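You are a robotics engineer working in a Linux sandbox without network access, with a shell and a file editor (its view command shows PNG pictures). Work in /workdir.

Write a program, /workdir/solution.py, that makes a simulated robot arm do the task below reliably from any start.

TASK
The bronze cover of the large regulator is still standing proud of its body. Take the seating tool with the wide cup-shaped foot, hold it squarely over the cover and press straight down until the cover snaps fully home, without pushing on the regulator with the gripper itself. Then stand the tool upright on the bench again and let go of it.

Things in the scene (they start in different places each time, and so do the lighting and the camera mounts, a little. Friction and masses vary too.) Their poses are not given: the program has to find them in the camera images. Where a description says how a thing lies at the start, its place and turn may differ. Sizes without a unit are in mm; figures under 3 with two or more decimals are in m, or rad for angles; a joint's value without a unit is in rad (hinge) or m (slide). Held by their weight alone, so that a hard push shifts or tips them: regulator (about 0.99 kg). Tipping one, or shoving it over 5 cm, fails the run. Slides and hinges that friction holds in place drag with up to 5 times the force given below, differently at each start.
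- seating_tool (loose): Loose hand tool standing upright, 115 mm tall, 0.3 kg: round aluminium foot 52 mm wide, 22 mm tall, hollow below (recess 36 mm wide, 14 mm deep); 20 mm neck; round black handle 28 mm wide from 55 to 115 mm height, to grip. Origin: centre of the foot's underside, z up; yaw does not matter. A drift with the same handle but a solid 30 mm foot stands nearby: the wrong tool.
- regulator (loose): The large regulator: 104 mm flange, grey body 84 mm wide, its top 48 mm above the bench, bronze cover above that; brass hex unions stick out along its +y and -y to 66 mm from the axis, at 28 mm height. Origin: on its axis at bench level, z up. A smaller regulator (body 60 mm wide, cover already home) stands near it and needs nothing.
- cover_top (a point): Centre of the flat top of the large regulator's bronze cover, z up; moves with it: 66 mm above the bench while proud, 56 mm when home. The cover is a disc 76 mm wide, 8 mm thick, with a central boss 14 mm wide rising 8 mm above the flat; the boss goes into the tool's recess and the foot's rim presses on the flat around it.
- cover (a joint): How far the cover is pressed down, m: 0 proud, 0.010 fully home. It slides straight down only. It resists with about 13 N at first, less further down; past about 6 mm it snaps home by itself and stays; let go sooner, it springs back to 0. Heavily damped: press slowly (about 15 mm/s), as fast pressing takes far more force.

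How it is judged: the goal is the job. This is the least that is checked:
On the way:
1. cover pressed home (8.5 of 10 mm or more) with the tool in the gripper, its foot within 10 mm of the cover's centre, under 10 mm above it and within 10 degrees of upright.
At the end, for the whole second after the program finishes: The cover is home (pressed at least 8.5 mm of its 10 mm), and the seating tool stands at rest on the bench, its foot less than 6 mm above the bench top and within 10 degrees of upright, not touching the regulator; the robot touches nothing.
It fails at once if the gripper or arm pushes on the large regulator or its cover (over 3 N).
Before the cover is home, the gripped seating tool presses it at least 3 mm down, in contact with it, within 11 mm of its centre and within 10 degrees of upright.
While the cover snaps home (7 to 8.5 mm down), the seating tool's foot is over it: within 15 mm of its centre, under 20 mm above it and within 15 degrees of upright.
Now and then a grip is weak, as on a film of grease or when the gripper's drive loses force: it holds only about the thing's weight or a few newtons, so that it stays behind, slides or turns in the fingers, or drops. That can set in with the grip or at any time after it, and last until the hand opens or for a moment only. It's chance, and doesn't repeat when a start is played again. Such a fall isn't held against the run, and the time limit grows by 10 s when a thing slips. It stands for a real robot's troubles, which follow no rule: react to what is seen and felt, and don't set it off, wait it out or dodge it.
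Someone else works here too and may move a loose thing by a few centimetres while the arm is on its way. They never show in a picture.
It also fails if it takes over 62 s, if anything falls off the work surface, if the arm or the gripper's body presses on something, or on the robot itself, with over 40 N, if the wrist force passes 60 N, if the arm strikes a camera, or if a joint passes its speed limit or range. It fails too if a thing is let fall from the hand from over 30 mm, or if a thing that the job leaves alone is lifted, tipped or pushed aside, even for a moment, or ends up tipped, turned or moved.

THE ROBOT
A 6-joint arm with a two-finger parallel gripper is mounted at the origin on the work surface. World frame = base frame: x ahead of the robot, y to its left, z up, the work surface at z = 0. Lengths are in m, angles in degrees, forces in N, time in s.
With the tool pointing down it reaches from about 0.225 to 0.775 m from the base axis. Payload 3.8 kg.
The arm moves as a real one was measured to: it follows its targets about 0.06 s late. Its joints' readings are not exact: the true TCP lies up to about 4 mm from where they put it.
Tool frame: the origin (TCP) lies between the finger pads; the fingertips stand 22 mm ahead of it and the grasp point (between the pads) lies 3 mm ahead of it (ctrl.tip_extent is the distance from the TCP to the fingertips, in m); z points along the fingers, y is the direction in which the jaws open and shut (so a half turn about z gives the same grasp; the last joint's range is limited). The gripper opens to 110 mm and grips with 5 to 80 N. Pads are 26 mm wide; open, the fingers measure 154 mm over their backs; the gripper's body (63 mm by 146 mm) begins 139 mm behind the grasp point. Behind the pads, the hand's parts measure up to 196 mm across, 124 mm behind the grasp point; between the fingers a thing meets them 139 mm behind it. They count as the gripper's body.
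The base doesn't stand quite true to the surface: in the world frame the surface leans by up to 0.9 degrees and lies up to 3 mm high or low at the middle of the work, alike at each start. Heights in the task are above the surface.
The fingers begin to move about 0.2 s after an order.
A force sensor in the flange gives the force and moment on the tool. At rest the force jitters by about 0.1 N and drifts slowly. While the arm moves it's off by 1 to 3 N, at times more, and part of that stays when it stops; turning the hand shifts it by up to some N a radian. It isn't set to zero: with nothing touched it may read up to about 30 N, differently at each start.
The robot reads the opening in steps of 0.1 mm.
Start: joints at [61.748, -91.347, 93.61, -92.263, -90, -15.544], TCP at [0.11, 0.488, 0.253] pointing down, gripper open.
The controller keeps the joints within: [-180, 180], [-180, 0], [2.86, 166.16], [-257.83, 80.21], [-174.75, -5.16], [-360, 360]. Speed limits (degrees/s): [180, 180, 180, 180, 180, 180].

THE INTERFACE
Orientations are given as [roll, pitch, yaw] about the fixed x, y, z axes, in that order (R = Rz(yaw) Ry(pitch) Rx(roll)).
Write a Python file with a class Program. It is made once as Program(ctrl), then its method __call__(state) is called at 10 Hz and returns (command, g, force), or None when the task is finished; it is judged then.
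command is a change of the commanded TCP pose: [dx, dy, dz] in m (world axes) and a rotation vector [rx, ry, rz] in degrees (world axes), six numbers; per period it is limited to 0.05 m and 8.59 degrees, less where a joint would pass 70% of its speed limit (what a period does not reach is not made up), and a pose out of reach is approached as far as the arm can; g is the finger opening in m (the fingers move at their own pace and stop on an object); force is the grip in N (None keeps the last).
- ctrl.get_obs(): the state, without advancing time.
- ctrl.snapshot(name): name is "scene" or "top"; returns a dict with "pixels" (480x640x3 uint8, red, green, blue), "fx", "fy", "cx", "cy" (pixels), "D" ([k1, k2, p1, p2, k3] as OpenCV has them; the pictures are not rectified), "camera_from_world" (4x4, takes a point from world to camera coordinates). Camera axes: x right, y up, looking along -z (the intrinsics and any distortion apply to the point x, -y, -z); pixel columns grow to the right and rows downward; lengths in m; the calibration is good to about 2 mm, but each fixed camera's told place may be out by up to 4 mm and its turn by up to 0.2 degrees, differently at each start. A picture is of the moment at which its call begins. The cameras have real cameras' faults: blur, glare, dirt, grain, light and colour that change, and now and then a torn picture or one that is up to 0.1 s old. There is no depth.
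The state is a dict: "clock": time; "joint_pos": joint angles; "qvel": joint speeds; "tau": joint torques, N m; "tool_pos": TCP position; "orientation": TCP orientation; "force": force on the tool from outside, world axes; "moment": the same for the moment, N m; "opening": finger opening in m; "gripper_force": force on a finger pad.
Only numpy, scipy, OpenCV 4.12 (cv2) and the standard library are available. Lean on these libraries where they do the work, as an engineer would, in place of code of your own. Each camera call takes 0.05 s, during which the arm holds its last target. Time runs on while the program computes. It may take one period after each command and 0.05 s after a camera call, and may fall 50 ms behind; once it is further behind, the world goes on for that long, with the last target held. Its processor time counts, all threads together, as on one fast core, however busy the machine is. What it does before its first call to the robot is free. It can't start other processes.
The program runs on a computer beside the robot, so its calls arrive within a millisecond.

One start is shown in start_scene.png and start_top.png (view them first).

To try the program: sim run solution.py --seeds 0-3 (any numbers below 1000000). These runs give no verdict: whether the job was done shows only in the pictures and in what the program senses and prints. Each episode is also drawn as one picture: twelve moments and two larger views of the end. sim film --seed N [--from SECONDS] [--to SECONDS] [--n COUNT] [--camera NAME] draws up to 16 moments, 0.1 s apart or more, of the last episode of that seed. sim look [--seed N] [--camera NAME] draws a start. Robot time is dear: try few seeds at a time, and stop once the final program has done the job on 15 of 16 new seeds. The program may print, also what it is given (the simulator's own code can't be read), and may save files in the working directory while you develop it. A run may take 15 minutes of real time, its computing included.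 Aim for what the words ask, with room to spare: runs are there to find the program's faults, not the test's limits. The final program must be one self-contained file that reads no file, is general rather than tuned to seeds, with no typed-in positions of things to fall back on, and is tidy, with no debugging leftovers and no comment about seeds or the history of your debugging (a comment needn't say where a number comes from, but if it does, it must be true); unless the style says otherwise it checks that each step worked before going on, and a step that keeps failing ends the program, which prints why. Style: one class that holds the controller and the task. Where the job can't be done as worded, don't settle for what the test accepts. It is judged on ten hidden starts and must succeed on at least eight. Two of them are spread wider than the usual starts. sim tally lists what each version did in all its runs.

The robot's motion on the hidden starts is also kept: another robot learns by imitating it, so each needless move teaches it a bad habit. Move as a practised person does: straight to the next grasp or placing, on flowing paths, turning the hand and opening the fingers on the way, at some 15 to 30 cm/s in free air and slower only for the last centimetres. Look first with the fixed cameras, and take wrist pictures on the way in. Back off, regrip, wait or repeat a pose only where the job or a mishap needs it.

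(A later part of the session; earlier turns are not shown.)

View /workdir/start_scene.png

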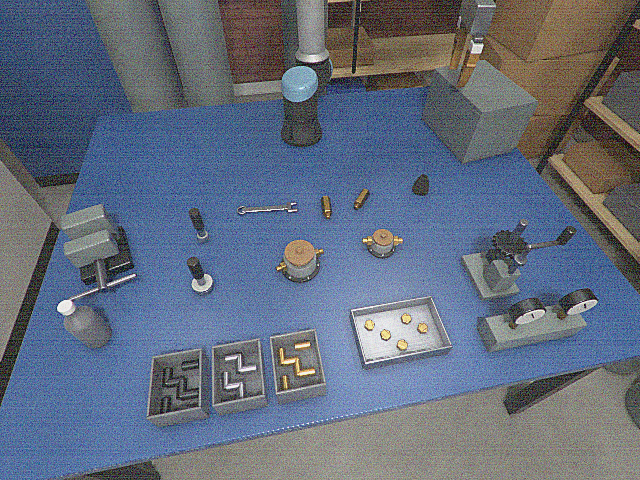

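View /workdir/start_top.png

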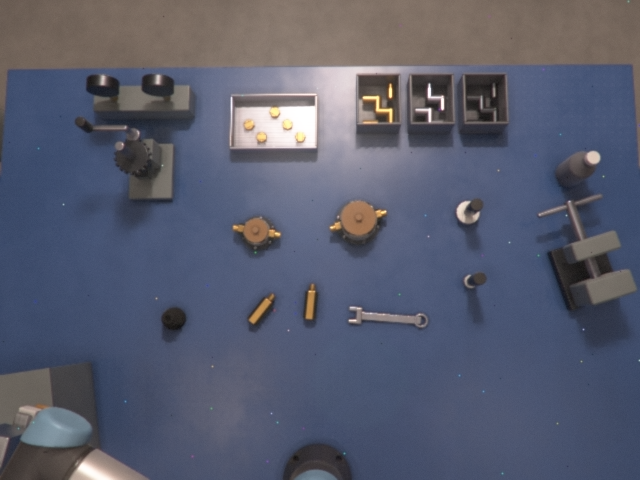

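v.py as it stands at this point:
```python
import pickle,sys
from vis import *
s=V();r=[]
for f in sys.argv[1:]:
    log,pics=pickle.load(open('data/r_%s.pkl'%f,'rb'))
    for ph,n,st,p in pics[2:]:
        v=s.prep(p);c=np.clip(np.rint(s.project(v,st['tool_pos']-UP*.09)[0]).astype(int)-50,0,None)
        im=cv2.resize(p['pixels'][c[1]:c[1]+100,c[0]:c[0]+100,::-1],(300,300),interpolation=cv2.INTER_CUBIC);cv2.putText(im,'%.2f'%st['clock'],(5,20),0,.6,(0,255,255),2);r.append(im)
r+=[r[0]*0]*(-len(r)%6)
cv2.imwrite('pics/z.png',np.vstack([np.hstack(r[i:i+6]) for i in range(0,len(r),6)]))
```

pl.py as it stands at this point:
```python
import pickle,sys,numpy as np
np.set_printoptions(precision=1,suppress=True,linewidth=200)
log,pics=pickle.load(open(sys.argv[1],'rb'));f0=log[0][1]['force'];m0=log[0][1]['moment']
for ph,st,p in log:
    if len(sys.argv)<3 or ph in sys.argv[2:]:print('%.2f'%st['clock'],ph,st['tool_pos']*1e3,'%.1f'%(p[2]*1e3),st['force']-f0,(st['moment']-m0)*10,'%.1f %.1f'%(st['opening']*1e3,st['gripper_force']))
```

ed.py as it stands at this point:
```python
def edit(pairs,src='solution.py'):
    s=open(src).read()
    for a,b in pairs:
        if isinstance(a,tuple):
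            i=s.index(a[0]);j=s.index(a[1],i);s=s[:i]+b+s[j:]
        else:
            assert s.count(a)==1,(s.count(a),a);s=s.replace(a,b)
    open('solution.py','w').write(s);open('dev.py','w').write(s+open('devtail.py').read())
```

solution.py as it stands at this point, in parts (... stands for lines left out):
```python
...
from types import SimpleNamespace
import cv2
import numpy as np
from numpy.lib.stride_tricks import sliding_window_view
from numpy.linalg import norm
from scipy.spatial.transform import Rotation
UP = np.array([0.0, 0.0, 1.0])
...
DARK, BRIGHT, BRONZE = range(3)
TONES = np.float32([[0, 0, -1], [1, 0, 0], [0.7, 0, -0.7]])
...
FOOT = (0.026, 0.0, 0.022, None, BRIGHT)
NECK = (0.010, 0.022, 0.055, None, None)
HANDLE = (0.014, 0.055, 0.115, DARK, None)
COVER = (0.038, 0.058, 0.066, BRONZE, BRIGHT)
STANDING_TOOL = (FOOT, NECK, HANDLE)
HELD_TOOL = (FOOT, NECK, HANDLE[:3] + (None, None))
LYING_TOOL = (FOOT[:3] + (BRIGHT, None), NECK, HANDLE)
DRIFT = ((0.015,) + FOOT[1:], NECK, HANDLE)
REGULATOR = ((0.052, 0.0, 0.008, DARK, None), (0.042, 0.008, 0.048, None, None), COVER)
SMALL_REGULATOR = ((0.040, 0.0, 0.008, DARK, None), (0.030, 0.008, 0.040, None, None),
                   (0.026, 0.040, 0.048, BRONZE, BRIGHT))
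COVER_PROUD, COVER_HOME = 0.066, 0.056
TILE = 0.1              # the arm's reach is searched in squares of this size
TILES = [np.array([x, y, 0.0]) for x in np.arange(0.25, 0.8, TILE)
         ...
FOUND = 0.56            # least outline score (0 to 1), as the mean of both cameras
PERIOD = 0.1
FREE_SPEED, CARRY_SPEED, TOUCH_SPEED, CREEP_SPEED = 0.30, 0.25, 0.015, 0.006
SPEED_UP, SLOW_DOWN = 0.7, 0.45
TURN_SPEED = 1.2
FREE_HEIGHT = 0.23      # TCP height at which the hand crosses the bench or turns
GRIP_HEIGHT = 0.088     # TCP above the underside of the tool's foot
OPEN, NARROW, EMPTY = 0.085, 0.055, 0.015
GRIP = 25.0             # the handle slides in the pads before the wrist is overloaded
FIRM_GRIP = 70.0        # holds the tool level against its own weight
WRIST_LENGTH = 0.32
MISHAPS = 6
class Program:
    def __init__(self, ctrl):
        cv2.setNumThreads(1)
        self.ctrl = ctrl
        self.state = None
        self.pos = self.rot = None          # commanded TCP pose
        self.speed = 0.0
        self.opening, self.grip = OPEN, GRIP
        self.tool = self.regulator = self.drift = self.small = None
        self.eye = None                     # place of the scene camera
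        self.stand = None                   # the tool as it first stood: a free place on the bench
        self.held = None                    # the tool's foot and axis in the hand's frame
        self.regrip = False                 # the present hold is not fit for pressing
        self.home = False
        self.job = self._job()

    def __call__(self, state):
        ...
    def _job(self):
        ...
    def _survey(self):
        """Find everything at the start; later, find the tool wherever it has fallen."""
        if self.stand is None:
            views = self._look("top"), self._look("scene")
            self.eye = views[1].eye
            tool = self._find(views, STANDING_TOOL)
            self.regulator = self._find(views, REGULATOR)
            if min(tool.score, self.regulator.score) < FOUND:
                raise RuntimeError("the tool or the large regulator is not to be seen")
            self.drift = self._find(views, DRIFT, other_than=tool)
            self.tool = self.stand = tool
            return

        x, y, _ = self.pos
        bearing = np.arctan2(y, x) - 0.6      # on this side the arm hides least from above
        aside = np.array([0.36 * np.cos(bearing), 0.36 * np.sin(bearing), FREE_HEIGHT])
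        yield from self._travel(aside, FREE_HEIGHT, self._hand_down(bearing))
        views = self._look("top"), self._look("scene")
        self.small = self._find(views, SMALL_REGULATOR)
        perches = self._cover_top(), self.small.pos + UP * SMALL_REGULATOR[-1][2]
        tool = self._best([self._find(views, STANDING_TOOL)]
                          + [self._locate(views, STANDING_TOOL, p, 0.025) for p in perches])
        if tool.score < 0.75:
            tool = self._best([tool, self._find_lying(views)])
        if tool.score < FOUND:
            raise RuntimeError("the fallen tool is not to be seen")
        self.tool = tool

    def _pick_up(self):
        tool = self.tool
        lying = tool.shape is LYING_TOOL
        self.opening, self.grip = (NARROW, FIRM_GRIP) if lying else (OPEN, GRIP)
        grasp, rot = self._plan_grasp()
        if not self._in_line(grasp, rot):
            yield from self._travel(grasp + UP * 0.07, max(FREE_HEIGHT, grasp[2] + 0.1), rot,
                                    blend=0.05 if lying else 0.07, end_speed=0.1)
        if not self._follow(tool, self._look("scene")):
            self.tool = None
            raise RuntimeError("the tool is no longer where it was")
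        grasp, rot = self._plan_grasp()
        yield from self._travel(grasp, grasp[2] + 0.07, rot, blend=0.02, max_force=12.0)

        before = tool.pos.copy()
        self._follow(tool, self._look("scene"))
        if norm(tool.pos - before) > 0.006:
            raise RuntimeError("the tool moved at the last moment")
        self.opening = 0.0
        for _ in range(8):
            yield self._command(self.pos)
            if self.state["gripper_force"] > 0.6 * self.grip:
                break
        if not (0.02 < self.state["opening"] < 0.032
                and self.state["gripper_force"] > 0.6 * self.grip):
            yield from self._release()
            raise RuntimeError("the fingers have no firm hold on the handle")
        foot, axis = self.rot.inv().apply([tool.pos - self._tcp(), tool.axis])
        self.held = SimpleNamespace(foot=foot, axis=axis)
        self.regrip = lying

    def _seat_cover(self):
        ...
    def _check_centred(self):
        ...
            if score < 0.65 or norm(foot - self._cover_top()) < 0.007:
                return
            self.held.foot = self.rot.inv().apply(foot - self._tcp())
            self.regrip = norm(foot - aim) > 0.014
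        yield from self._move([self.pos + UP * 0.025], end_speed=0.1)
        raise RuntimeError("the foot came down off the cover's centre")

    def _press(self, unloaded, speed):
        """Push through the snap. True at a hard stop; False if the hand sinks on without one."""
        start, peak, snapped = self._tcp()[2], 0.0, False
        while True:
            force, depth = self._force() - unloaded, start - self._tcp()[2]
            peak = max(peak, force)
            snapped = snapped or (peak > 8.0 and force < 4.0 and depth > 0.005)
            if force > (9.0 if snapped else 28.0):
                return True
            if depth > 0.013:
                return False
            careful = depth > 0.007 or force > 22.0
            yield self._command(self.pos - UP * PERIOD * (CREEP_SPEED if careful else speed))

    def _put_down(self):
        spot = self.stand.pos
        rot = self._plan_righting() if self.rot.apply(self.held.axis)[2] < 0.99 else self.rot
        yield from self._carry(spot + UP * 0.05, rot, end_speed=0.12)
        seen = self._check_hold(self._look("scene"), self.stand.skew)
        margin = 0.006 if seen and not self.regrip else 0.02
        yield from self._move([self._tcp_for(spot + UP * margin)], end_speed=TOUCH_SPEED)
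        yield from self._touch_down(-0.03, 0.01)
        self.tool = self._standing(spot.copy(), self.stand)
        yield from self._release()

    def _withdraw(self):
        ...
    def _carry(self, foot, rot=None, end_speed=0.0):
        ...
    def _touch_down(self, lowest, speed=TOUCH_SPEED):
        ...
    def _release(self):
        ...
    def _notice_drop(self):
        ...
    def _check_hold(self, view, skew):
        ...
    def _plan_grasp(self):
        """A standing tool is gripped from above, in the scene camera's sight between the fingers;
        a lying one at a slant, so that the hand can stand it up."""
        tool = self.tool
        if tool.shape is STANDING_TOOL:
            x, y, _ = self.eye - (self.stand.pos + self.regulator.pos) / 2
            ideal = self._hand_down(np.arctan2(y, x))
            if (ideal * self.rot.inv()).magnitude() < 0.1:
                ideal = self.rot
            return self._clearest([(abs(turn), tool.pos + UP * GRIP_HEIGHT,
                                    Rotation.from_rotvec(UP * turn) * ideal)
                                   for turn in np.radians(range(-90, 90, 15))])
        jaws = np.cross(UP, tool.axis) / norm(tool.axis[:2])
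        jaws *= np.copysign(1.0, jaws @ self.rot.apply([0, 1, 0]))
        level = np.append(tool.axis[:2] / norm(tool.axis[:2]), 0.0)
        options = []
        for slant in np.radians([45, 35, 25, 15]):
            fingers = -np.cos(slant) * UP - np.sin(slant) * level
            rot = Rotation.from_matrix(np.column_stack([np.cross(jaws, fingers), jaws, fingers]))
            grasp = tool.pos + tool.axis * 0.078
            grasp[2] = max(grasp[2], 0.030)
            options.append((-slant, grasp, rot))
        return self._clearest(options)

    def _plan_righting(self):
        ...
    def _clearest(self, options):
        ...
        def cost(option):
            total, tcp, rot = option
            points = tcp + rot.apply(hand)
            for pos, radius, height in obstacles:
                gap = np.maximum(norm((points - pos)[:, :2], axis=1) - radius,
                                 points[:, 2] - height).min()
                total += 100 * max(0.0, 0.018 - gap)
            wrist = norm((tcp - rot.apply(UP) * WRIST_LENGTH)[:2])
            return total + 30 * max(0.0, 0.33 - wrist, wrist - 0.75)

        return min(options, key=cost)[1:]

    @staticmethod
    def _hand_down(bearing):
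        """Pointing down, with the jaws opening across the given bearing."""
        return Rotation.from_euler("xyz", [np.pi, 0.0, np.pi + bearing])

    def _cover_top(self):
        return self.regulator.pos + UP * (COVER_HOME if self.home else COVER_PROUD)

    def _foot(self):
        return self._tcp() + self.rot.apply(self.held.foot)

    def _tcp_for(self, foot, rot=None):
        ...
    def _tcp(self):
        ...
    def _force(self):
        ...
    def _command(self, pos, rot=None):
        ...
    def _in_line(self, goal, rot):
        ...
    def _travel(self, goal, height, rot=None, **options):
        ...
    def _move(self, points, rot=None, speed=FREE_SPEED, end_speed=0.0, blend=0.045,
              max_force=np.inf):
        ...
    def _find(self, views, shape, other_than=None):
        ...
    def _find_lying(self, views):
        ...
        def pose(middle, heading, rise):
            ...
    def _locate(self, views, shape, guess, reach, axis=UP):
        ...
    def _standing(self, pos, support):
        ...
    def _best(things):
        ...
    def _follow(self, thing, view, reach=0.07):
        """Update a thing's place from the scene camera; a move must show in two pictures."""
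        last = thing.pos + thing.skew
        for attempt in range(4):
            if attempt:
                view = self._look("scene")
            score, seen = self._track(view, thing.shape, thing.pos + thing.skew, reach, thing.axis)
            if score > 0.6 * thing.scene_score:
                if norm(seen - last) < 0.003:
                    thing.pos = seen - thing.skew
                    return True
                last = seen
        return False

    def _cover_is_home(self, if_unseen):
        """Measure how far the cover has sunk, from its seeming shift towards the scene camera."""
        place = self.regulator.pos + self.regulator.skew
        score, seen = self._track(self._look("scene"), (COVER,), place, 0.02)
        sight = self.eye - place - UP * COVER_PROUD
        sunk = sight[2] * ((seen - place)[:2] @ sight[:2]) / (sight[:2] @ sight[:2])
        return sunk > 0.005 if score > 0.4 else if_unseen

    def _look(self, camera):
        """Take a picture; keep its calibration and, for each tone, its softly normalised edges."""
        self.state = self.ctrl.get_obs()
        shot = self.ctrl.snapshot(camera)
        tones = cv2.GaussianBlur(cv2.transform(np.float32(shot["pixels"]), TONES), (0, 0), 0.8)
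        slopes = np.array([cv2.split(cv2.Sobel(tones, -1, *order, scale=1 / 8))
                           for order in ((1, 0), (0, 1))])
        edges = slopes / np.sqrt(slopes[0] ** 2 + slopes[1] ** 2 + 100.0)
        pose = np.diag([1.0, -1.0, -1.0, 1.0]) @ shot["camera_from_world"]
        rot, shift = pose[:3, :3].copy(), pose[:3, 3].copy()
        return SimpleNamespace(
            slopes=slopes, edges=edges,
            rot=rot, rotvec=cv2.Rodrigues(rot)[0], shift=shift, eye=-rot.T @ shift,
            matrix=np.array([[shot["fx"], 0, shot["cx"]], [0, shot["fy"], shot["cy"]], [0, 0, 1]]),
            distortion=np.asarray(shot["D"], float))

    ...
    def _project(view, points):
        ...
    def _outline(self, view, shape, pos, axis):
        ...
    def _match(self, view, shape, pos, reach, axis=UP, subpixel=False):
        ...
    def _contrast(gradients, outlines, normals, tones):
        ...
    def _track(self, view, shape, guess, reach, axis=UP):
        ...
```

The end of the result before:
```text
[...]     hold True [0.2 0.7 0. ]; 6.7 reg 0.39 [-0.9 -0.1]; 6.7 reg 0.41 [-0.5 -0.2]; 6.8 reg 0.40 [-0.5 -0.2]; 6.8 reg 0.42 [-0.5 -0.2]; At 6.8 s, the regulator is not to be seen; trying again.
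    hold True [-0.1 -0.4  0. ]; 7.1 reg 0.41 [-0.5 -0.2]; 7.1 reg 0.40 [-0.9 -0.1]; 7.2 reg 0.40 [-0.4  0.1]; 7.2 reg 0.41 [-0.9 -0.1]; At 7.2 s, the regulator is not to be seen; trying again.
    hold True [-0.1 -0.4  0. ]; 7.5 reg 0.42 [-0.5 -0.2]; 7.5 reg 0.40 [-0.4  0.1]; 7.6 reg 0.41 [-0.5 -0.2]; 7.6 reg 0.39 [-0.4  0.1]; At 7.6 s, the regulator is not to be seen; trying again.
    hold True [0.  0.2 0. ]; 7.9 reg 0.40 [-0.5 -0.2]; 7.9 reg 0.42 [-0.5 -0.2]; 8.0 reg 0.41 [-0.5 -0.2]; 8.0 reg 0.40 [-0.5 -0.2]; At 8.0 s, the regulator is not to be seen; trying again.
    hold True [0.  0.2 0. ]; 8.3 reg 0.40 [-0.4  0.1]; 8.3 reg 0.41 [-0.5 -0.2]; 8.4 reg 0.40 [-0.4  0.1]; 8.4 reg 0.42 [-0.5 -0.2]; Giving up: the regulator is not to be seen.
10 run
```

```bash
cd /workdir; python3 v.py 90792 68604 >/dev/null; python3 - <<'E'
import cv2,pickle,numpy as np
z=cv2.imread('pics/z.png');log,pics=pickle.load(open('data/r_90792.pkl','rb'))
a=np.hstack([cv2.resize(pics[k][3]['pixels'][:,:,::-1],(600,450)) for k in (0,1,5)])
cv2.imwrite('pics/z.png',np.vstack([a,z[:300],z[-900:]]))
E
python3 pl.py data/r_68604.pkl | awk '$1>8.7 && $1<12.2'
```

View /workdir/pics/z.png

```text
8.79 seat_cover/touch_down [468.4 -67.7 156.2] 154.1 [-0.   1.4 -2. ] [ 0.2 -1.9 -8. ] 25.0 25.0
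8.89 seat_cover/touch_down [468.5 -67.7 154.7] 152.6 [-0.6  0.9 -1.8] [ 0.2 -2.  -8.1] 25.0 25.0
8.99 seat_cover/touch_down [468.4 -67.7 153.2] 151.1 [-0.2  1.2 -2. ] [ 0.1 -1.7 -8. ] 25.0 25.0
9.09 seat_cover/press [468.6 -67.7 151.9] 149.8 [0.  2.3 4.1] [ 3.9 -2.  -8. ] 25.0 25.0
9.24 seat_cover/press [468.7 -67.7 150.7] 148.5 [-0.5  2.2  4.1] [ 3.7 -0.9 -7.9] 25.0 25.0
9.34 seat_cover/press [468.7 -67.7 149.4] 147.2 [-0.2  2.3  4.2] [ 3.7 -1.2 -7.9] 25.2 25.0
9.44 seat_cover/press [468.7 -67.7 148.1] 145.9 [-0.4  2.1  3.9] [ 3.9 -1.3 -7.9] 25.2 25.0
9.54 seat_cover/press [468.8 -67.8 146.8] 144.6 [-0.   2.1  4. ] [ 4.  -1.3 -7.9] 25.2 25.0
9.64 seat_cover/press [468.7 -67.7 145.5] 143.3 [-0.1  2.1  4.1] [ 4.1 -1.4 -8.1] 25.2 25.0
9.74 seat_cover/press [468.7 -67.7 144.2] 142.7 [-0.1  2.3  4. ] [ 4.1 -1.4 -8. ] 25.2 25.0
9.84 seat_cover/press [468.9 -67.8 143.5] 142.1 [-1.9  3.1 11. ] [ 6.3  3.  -7.9] 25.2 25.0
9.94 seat_cover/press [468.9 -67.8 143. ] 141.5 [-1.6  2.7 10.1] [ 5.7  2.5 -8.1] 25.2 25.0
10.04 seat_cover/press [468.9 -67.8 142.4] 140.9 [-1.3  2.2  8.8] [ 4.9  1.3 -8. ] 25.2 25.0
10.14 seat_cover/press [468.9 -67.8 141.7] 140.3 [-0.7  2.2  6.7] [ 4.   0.2 -8. ] 25.2 25.0
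10.24 seat_cover/press [468.9 -67.8 141. ] 139.7 [-0.1  2.1  4.9] [ 2.9 -1.  -7.7] 25.2 25.0
10.34 seat_cover/press [468.8 -67.8 140.3] 139.1 [-0.   1.9  3.7] [ 2.  -2.  -7.9] 25.2 25.0
10.44 seat_cover/press [468.8 -67.8 139.6] 138.5 [0.4 1.7 2.5] [ 1.1 -3.  -8. ] 25.2 25.0
10.54 seat_cover/press [468.7 -67.8 138.9] 137.9 [0.3 1.2 0.9] [ 0.1 -3.8 -7.9] 25.2 25.0
10.64 seat_cover/release [468.6 -67.8 138.2] 138.2 [ 0.4  0.8 -0.5] [-0.3 -3.1 -7.8] 25.2 25.0
10.79 seat_cover/release [468.4 -67.7 137.8] 138.2 [-0.2  0.6 -2.2] [ 0.4 -1.9 -8. ] 25.2 25.0
10.89 seat_cover/release [468.4 -67.7 138. ] 138.2 [ 0.   0.8 -1.9] [ 0.5 -1.9 -7.9] 25.2 25.0
10.99  [468.6 -67.8 138.2] 138.2 [-0.   0.6  0.9] [ 0.5 -2.  -8. ] 47.2 0.0
11.09 pick_up/travel [468.6 -67.8 138.2] 142.5 [-0.   1.   0.7] [ 0.6 -2.  -7.9] 54.1 0.0
11.24 pick_up/travel [468.5 -66.6 140. ] 144.0 [-0.2  0.4  0.2] [ 0.6 -2.  -7.9] 55.0 0.0
11.34 pick_up [468.7 -64.8 143.2] 144.0 [-0.3  1.  -0. ] [ 1.  -2.2 -8.1] 55.0 0.0
11.49 pick_up [468.7 -64.2 144. ] 144.0 [-0.3  0.5  0. ] [ 0.9 -2.  -8. ] 82.2 0.0
11.59 pick_up [468.7 -64.3 144. ] 144.0 [-0.1  0.6  0.4] [ 0.8 -2.  -7.9] 84.6 0.0
11.69 pick_up [468.7 -64.3 144. ] 144.0 [0.  0.5 0.2] [ 0.6 -2.1 -7.9] 59.0 0.0
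11.79 put_down/carry [468.8 -64.3 144.1] 150.9 [-1.4  4.8 -2.8] [ 9.4  0.5 -7.9] 25.0 25.0
11.89 put_down/carry [468.3 -64.1 146.7] 164.6 [ 0.   1.4 -4.1] [ 0.5 -1.7 -7.9] 25.0 25.0
11.99 put_down/carry [468.3 -64.1 156.5] 185.3 [ 0.4  0.4 -3.6] [ 0.7 -1.6 -7.7] 25.0 25.0
12.09 put_down/carry [468.4 -64.2 173.3] 209.7 [ 0.8  1.  -3.5] [ 0.8 -2.1 -8. ] 25.0 25.0
12.19 put_down/carry [468.7 -65.1 195.7] 229.9 [-1.   1.3 -3.9] [ 1.1 -2.2 -8. ] 25.0 25.0
```

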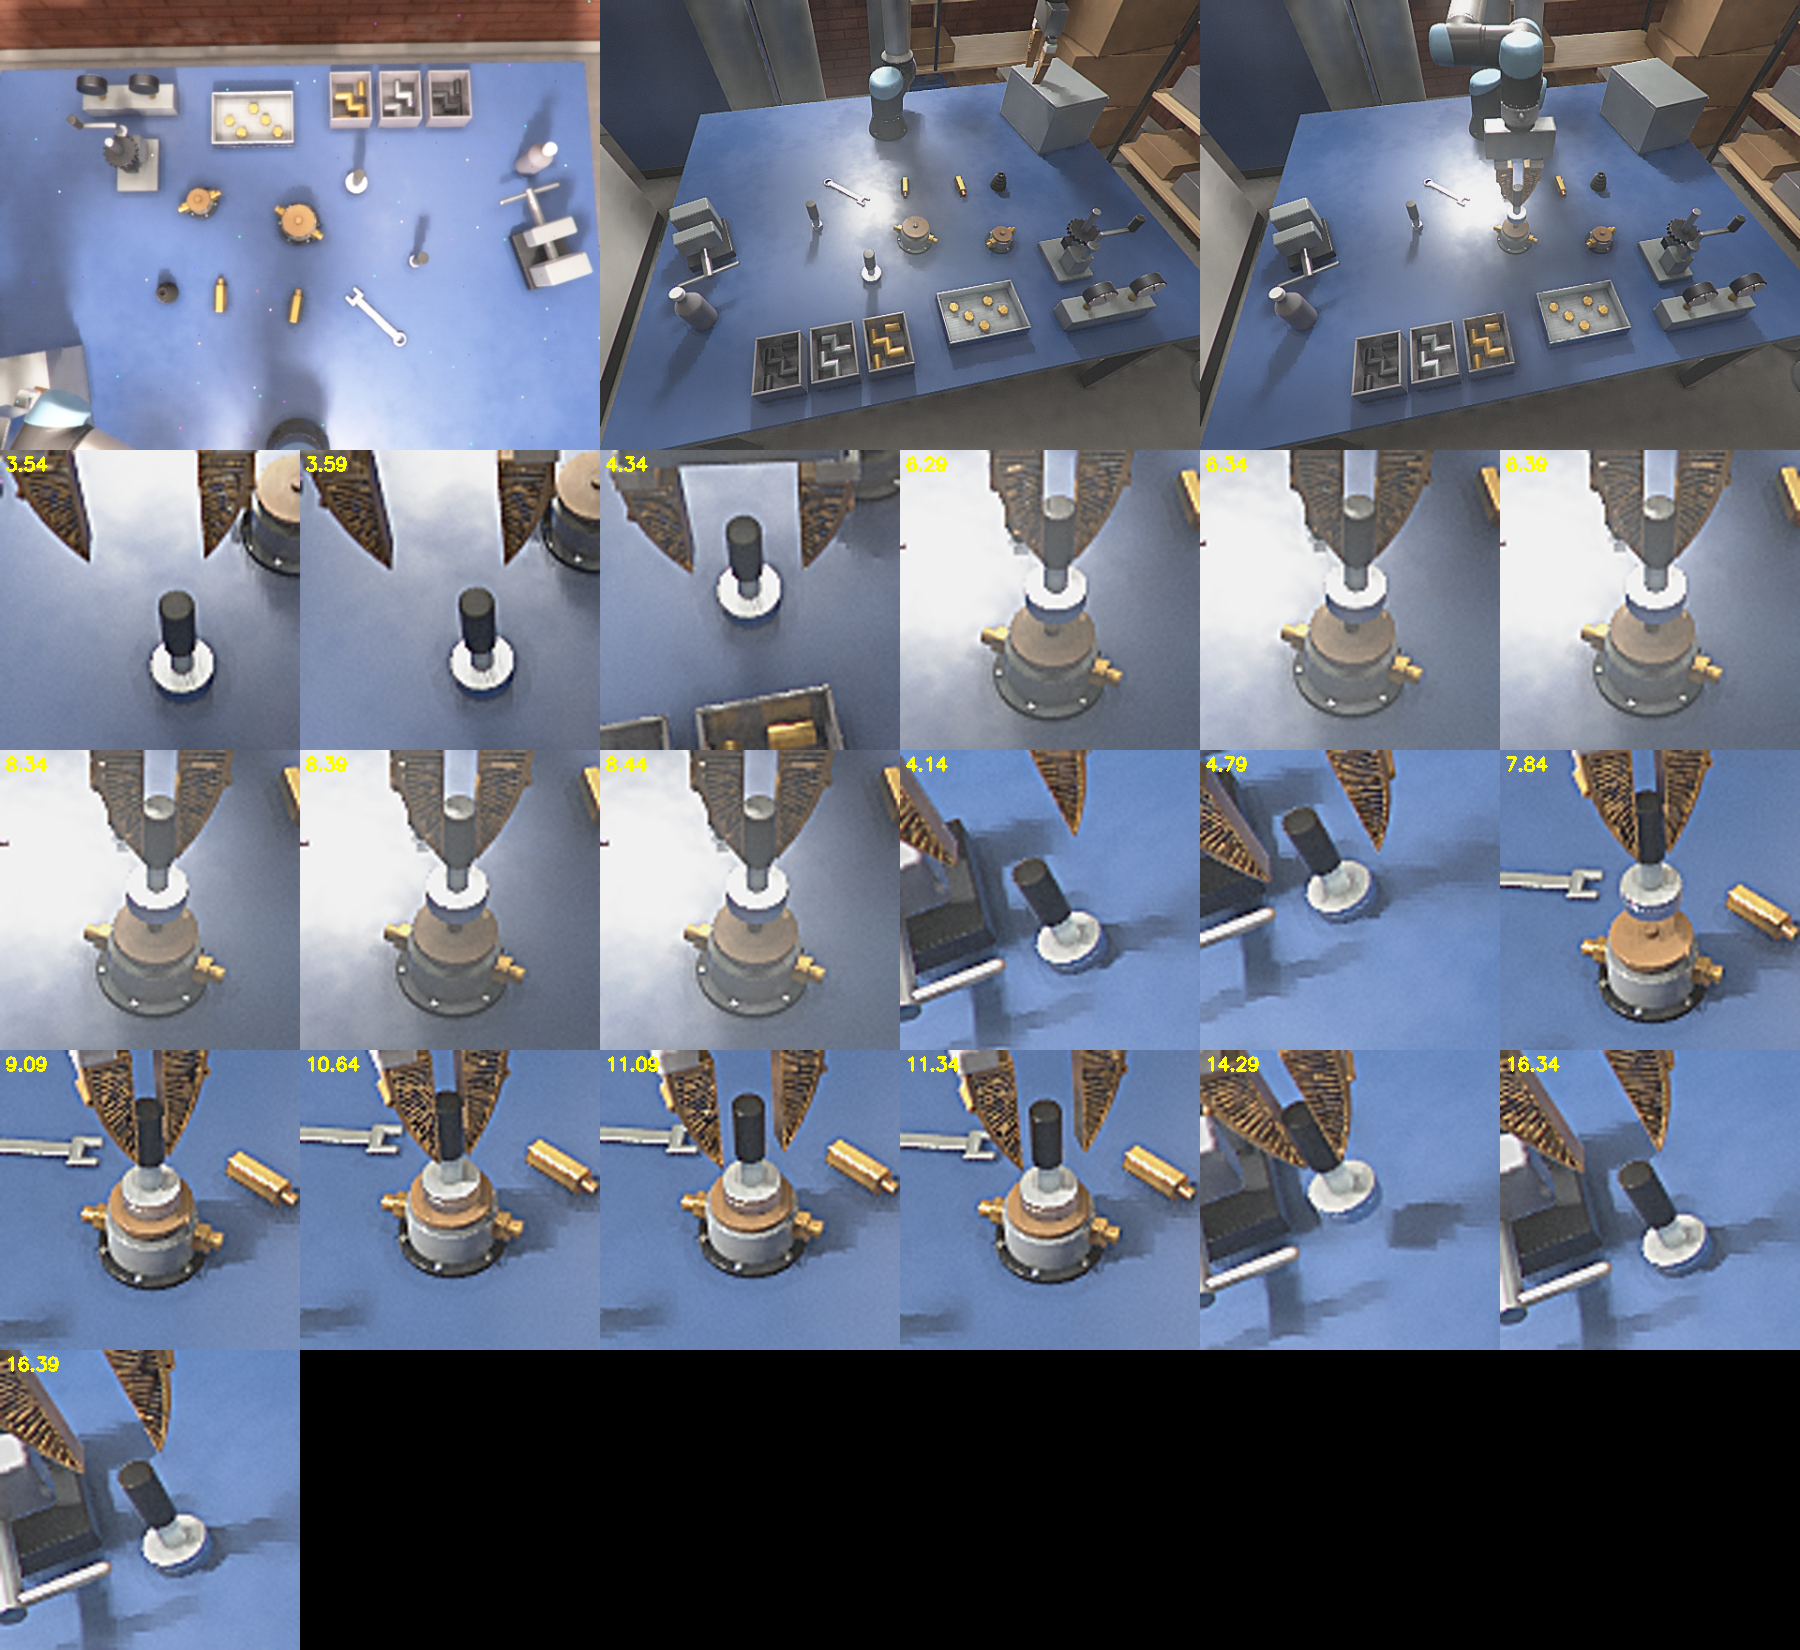

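```bash
cd /workdir; cat > t4.py <<'E'
import pickle,numpy as np,cv2,solution as M
class C:
    def get_obs(s): return s.p[2]
    def snapshot(s,n): return s.p[3]
rows=[]
for tag in (68604,90792,14755,79427):
    log,pics=pickle.load(open('data/r_%d.pkl'%tag,'rb'));c=C();P=M.Program(c);V=[]
    for p in pics[:2]: c.p=p;V.append(P._look(p[1]))
    X,Y=np.meshgrid(np.arange(.85,.25,-.002),np.arange(-.1,-.7,-.002),indexing='ij');r=[]
    for z in (.07,.10,.13):
        ims=[];ms=[]
        for v,p in zip(V,pics):
            m=np.float32(P._project(v,np.stack([X,Y,X*0+z],-1))).reshape(*X.shape,2)
            im=cv2.blur(p[3]['pixels'],(5,5)).astype(np.float32)
            ms.append(cv2.remap(np.uint8(im[...,2]<1.2*im[...,0]),m,None,0));ims.append(cv2.remap(p[3]['pixels'][...,::-1].copy(),m,None,1))
        a=cv2.addWeighted(ims[0],.5,ims[1],.5,0);a[:,200]=(0,255,0)
        r+=[a,np.dstack([ms[0]*120,ms[1]*80,ms[0]*ms[1]*255])]
    rows.append(np.hstack(r))
cv2.imwrite('pics/z.png',np.vstack(rows))
E
python3 t4.py
```

View /workdir/pics/z.png

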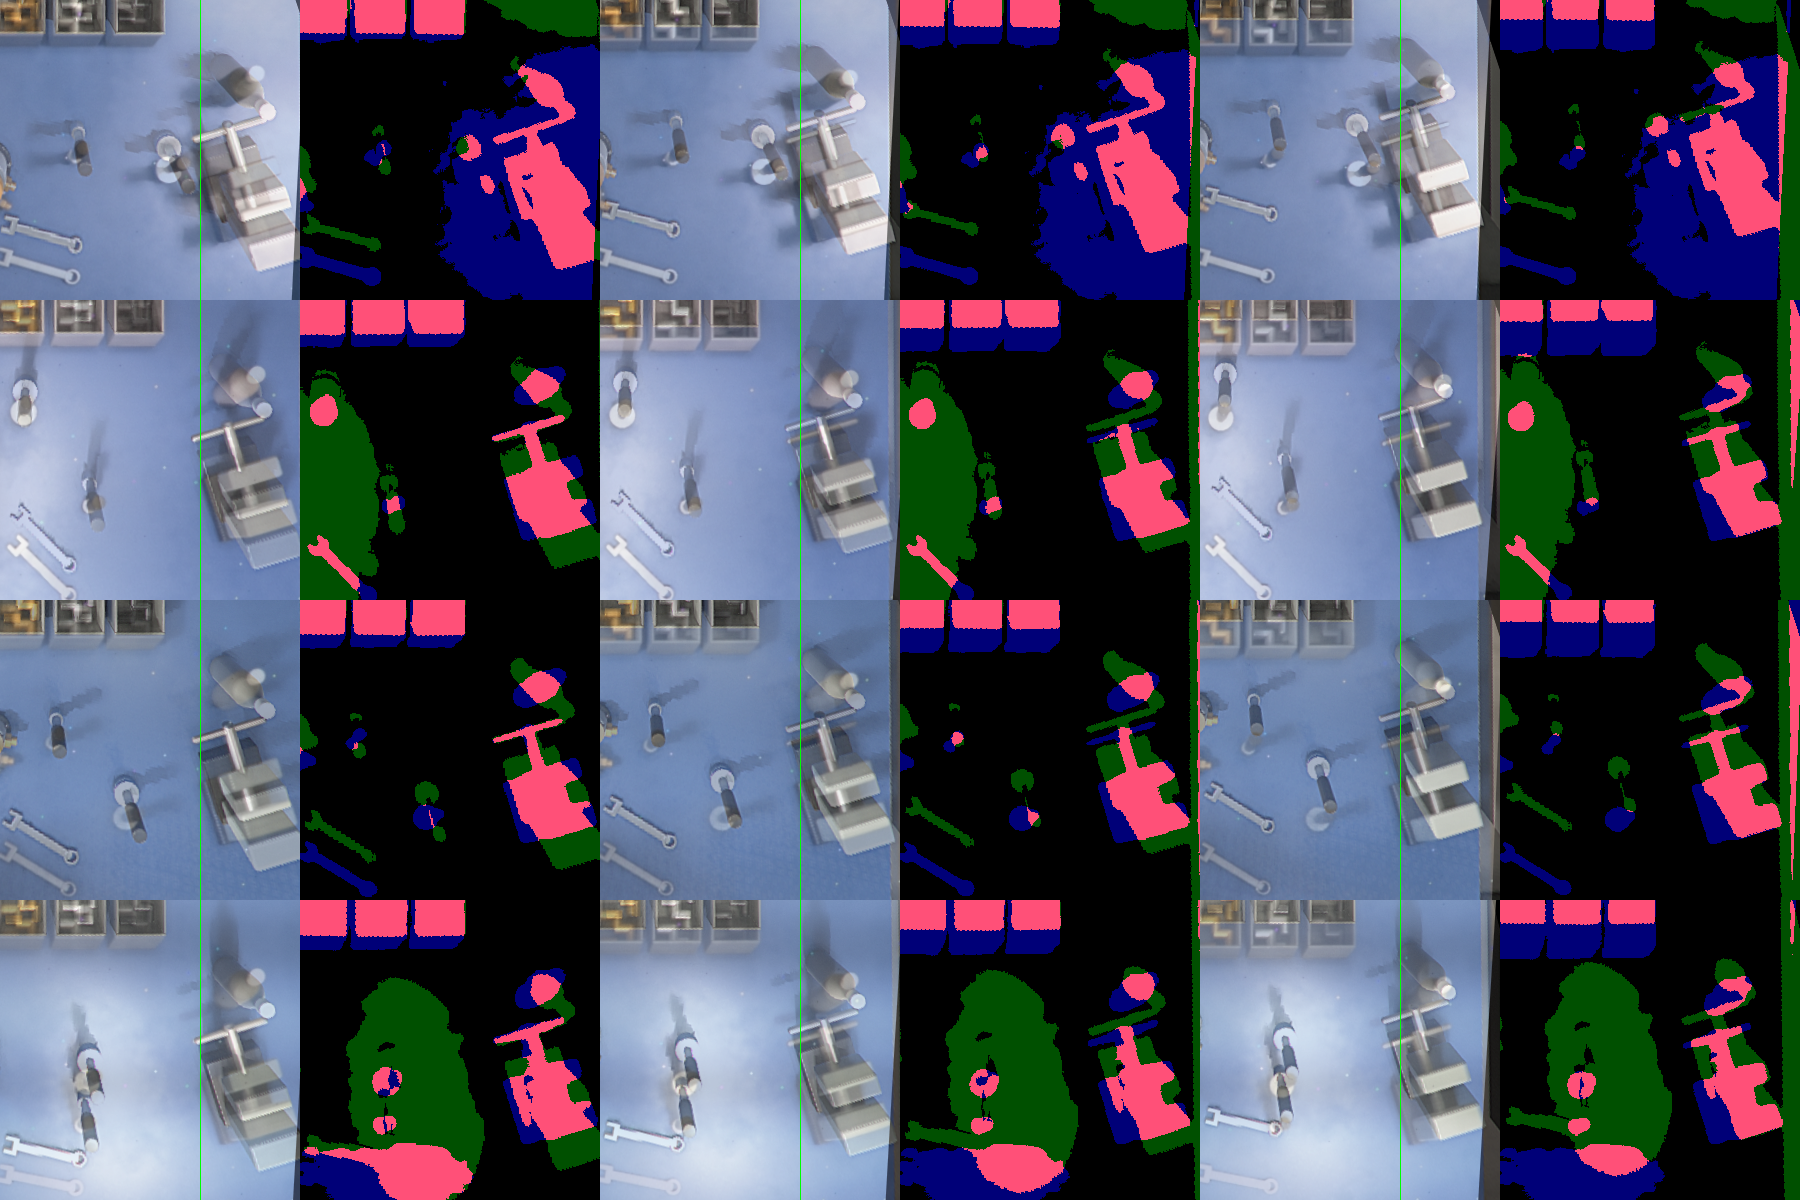

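```bash
cd /workdir; python3 - <<'E'
from ed import edit
edit([
(("    def _press(self","    def _put_down"),'''    def _press(self, unloaded, speed):
        """Push through the snap. True at a hard stop; False if the fingers slide down instead."""
        start, resisted, snapped = self._tcp()[2], False, False
        while True:
            force = self._force() - unloaded
            if force > 9.0 and not resisted:
                start, resisted = self._tcp()[2], True
            depth = start - self._tcp()[2]
            snapped = snapped or (resisted and force < 2.5 and depth > 0.004)
            if force > (9.0 if snapped else 28.0):
                return True
            if depth > (0.018 if force < 2.5 else 0.013 if resisted else 0.005):
                return False
            careful = depth > 0.006 or force > 22.0
            yield self._command(self.pos - UP * PERIOD * (CREEP_SPEED if careful else speed))

'''),
(('''        last = thing.pos + thing.skew''',"    def _cover_is_home"),'''        # The regulator is looked at from under the tool, which hides and shades much of it.
        least = (0.35 if thing is self.regulator else 0.6) * thing.scene_score
        last = thing.pos + thing.skew
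        for attempt in range(4):
            if attempt:
                view = self._look("scene")
            score, seen = self._track(view, thing.shape, thing.pos + thing.skew, reach, thing.axis)
            if score > least:
                if norm(seen - last) < 0.003:
                    thing.pos = seen - thing.skew
                    return True
                last = seen
        return False

    def _note_clutter(self, views):
        """Keep, for each camera, a widened mask of all that hasn't the bench's blue."""
        masks = []
        for view in views:
            red, _, blue = cv2.split(cv2.blur(view.pixels, (5, 5)))
            masks.append((view, cv2.dilate(np.uint8(blue < 1.2 * red), np.ones((7, 7), np.uint8))))
        self.clutter = SimpleNamespace(masks=masks, tool=self.tool.pos.copy())

    def _in_clutter(self, points):
        """Which points both cameras see against something other than the bench or the tool."""
        inside = norm((points - self.clutter.tool)[:, :2], axis=1) > 0.045
        for view, mask in self.clutter.masks:
            pixels = np.float32([self._project(view, points)])
            inside &= cv2.remap(mask, pixels, None, cv2.INTER_NEAREST)[0] > 0
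        return inside

'''),
("slopes=slopes, edges=edges,",'pixels=shot["pixels"], slopes=slopes, edges=edges,'),
("            self.tool = self.stand = tool\n","            self.tool = self.stand = tool\n            self._note_clutter(views)\n"),
('''is not to be seen")
        self.tool = tool
''','''is not to be seen")
        self.tool = tool
        self._note_clutter(views)
'''),
("self.drift = self.small = None","self.drift = self.small = self.clutter = None"),
("            wrist = norm(","            total += 0.4 * min(3, self._in_clutter(points[points[:, 2] < 0.16]).sum())\n            wrist = norm("),
("if score > 0.4 else if_unseen","if score > 0.3 else if_unseen"),
('''        self.opening, self.grip = (NARROW, FIRM_GRIP) if lying else (OPEN, GRIP)
''','''        self.opening = NARROW if lying or self._around_handle() else OPEN
        self.grip = FIRM_GRIP if lying else GRIP
'''),
('''        if tool.shape is STANDING_TOOL:
''','''        if self._around_handle():
            return tool.pos + UP * GRIP_HEIGHT, self.rot
        if tool.shape is STANDING_TOOL:
'''),
("    def _cover_top(self):",'''    def _around_handle(self):
        """Whether the hand already points down with the standing tool between its fingers."""
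        return (self.tool.shape is STANDING_TOOL and self.rot.apply(UP)[2] < -0.99
                and norm(self.tool.pos + UP * GRIP_HEIGHT - self.pos) < 0.04)

    def _cover_top(self):'''),
])
s=open('solution.py').read()
s=s.replace("min(3, self._in_clutter(points[points[:, 2] < 0.16]).sum())","min(3, np.sum(self._in_clutter(points) & (points[:, 2] < 0.16)))")
open('solution.py','w').write(s);edit([])
E
cat > faulttail.py <<'E'

_D=Program
class Program(_D):
    n=0; k=0; fired=False
    def tweak(s,c):
        m=MODES.get(s.tag)
        if m in ('behind','behind2','drop','drop2') and s.phase==('put_down/carry' if m[-1]=='2' else 'seat_cover/carry'):
            s.n+=1
            if m[0]=='d' and 8<=s.n<=10: return c[0],.04,c[2]
        return c
    def _carry(s,*a,**k):
        m=MODES.get(s.tag)
        if not s.fired and (m=='behind' or m=='behind2' and s.home):
            s.fired=True; s.opening=.04
            for i in range(3): yield s._command(s.pos)
            for i,c in enumerate(super()._carry(*a,**k)):
                if i==3: s.opening=0.
                yield c
        else: yield from super()._carry(*a,**k)
    def _pick_up(s):
        m=MODES.get(s.tag)
        if not s.fired and isinstance(m,tuple):
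            s.fired=True; g,rot=s._plan_grasp(); side=np.array([*m,0.]); p=s.tool.pos+UP*.125
            rot=s._hand_down(np.arctan(-m[0]/m[1]))
            yield from s._travel(p,.23,rot)
            yield from s._move([p+side*.09,p+side*.09+UP*.07],blend=.01)
            s.tool=None; return
        yield from super()._pick_up()
E
(cat dev.py faulttail.py; echo "MODES={607:'behind',55149:'drop',82932:'behind2',5680:(0.3,.95)}") > fault.py; sim run fault.py --seeds 9-10 | grep -v drawn;  sim run fault.py --seeds 14-15; sim run dev.py --seeds 18
```

```text
seed 9: ran (17.85 s, 0.15 s of it while the program computed)
  peaks (forces smoothed over 0.04 s; joint_speed as a share of its limit): {'wrist_N': 10.51, 'joint_speed': 0.32}; upsets: ['seating_tool was moved 22 mm at 3.5 s']
  printed:
    tag 607
    find 0.94 [ 499.4 -319.4]; find 0.85 [505.8 -99.7]; find 0.92 [ 413.4 -261.8]; 3.8 tool 0.96 [-19.  -10.8]; 3.8 tool 0.95 [-19.  -10.8]; 4.5 tool 0.96 [-0.  0.]; 6.4 tool 0.95 [-0.4  1.9]; At 6.4 s, the tool slipped out of the fingers; trying again.
    7.2 tool 0.95 [-0.  0.]; 7.9 tool 0.95 [-0.  0.]; hold True [0.3 3.2 0. ]; 10.2 reg 0.71 [-0.1 -0.3]; 11.4 reg 0.80 [0. 0.]; 11.4 CENTRE 0.81 [0.1 0.3]; 12.6 cover 0.76 [ 7.3 -1. ]; hold True [ 0.1 -0.4  0. ]; 16.4 tool 0.95 [-0.6 -0.9]; 16.5 cover 0.92 [ 7.8 -0.7]; Done: the cover is home and the tool stands on the bench.
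seed 10: ran (36.85 s, 1.5 s of it while the program computed)
  peaks (forces smoothed over 0.04 s; joint_speed as a share of its limit): {'wrist_N': 9.53, 'joint_speed': 0.48}
  printed:
    tag 55149
    find 0.94 [ 510.3 -306.7]; find 0.82 [649.5 232.2]; find 0.88 [ 477.4 -207.3]; 3.8 tool 0.95 [-0.  0.]; 4.4 tool 0.95 [-0.  0.]; 6.5 tool 0.09 [-2.9  4.8]; 6.6 tool 0.11 [ 1.2 14.9]; 6.7 tool 0.09 [-5.3  2.9]; 6.7 tool 0.11 [-3.5 15.9]; At 6.7 s, the tool slipped out of the fingers; trying again.
    find 0.73 [551.1 -66.9]; find 0.44 [550.8 -65.5]; lying 0.74 [ 545.2 -209.6   28.6] [-20.6 -97.  -12.8]
    11.9 lying 0.71 [-0.1 -0.3]; 12.6 lying 0.56 [ 0.4 -0. ]; hold True [-0.6  2.4  0. ]; 23.1 tool 0.95 [-2.4  0.3]; 23.7 tool 0.95 [-0.  0.]; hold True [0.1 0.1 0. ]; 27.4 reg 0.57 [-0.1 -0.3]; 28.9 reg 0.68 [0.1 0.3]; 28.9 CENTRE 0.92 [-0.4  0.1]; 30.1 cover 0.71 [ 4.6 -4.8]; hold True [-0.5  2.   0. ]; 35.5 tool 0.96 [ 0.7 -0.6]; 35.5 cover 0.82 [ 5.6 -5.5]; Done: the cover is home and the tool stands on the bench.
2 run
seed 14: ran (16.18 s, 0.13 s of it while the program computed)
  peaks (forces smoothed over 0.04 s; joint_speed as a share of its limit): {'wrist_N': 12.76, 'joint_speed': 0.34}
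  printed:
    tag 82932
    find 0.92 [ 405.8 -193.6]; find 0.80 [ 509.4 -142.3]; find 0.93 [ 615.7 -277.3]; 3.2 tool 0.98 [ 0. -0.]; 3.9 tool 0.95 [ 0. -0.]; hold True [-0.   3.4  0. ]; 5.6 reg 0.76 [ 0. -0.]; 6.9 reg 0.81 [ 0. -0.]; 6.9 CENTRE 0.93 [0.1 0.3]; 8.0 cover 0.72 [ 7.3 -0.6]; 9.5 tool 0.94 [0.1 0.3]; At 9.5 s, the tool slipped out of the fingers; trying again.
    10.4 tool 0.94 [ 0. -0.]; 11.1 tool 0.90 [ 0. -0.]; hold True [-0.3  3.6  0. ]; 14.8 tool 0.98 [ 0.4 -0.4]; 14.8 cover 0.95 [ 7.3 -0.3]; Done: the cover is home and the tool stands on the bench.
seed 15: ran (36.67 s, 1.52 s of it while the program computed)
  peaks (forces smoothed over 0.04 s; joint_speed as a share of its limit): {'wrist_N': 12.52, 'joint_speed': 0.58}
  printed:
    tag 5680
    find 0.94 [ 550.4 -409. ]; find 0.79 [551.9 196.3]; find 0.91 [ 492.4 -264.8]; find 0.71 [607.1 -92.2]; find 0.45 [605.6 -91.1]; lying 0.60 [ 573.3 -357.7   28.6] [ 45.   88.4 -12.8]
    11.0 lying 0.61 [0.1 0.3]; 11.7 lying 0.46 [-0.3  0. ]; hold True [ 0.2 -0.4  0. ]; 22.7 tool 0.90 [-2.8 -0.9]; 23.3 tool 0.60 [-0.  0.]; hold True [-0.5 -0.8  0. ]; 27.2 reg 0.73 [ 0.4 -0.2]; 28.6 reg 0.79 [-0.8  0.3]; 28.6 CENTRE 0.93 [-0.8  0.3]; 29.8 cover 0.81 [ 6.2 -4.3]; hold True [-0.2  0.5  0. ]; 35.3 tool 0.91 [0.8 0.3]; 35.3 cover 0.94 [ 7.4 -4.8]; Done: the cover is home and the tool stands on the bench.
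seed 14 drawn, picture: /workdir/pics/film_33_14.png
seed 15 drawn, picture: /workdir/pics/film_33_15.png
2 run
seed 18: ran (13.49 s, 0.14 s of it while the program computed)
  peaks (forces smoothed over 0.04 s; joint_speed as a share of its limit): {'wrist_N': 13.1, 'joint_speed': 0.25}; upsets: ['seating_tool was moved 35 mm at 3.1 s']
  printed:
    tag 90792
    find 0.89 [ 636.8 -149.6]; find 0.73 [540.3  -8.2]; find 0.85 [ 442.4 -287.2]; 3.5 tool 0.98 [30.8 16.4]; 3.6 tool 0.98 [30.8 16.4]; 4.3 tool 0.98 [0. 0.]; hold True [0.4 1.6 0. ]; 6.3 reg 0.39 [-0.5 -0.2]; 7.3 reg 0.47 [-0.1 -0.3]; 7.3 CENTRE 0.94 [-0.4  0.1]; 8.5 cover 0.36 [5.6 0.5]; hold True [0.  0.1 0. ]; 12.1 tool 0.98 [-0.4 -0.2]; 12.1 cover 0.67 [ 7.3 -1.6]; Done: the cover is home and the tool stands on the bench.
seed 18 drawn, picture: /workdir/pics/film_34_18.png
1 run
```

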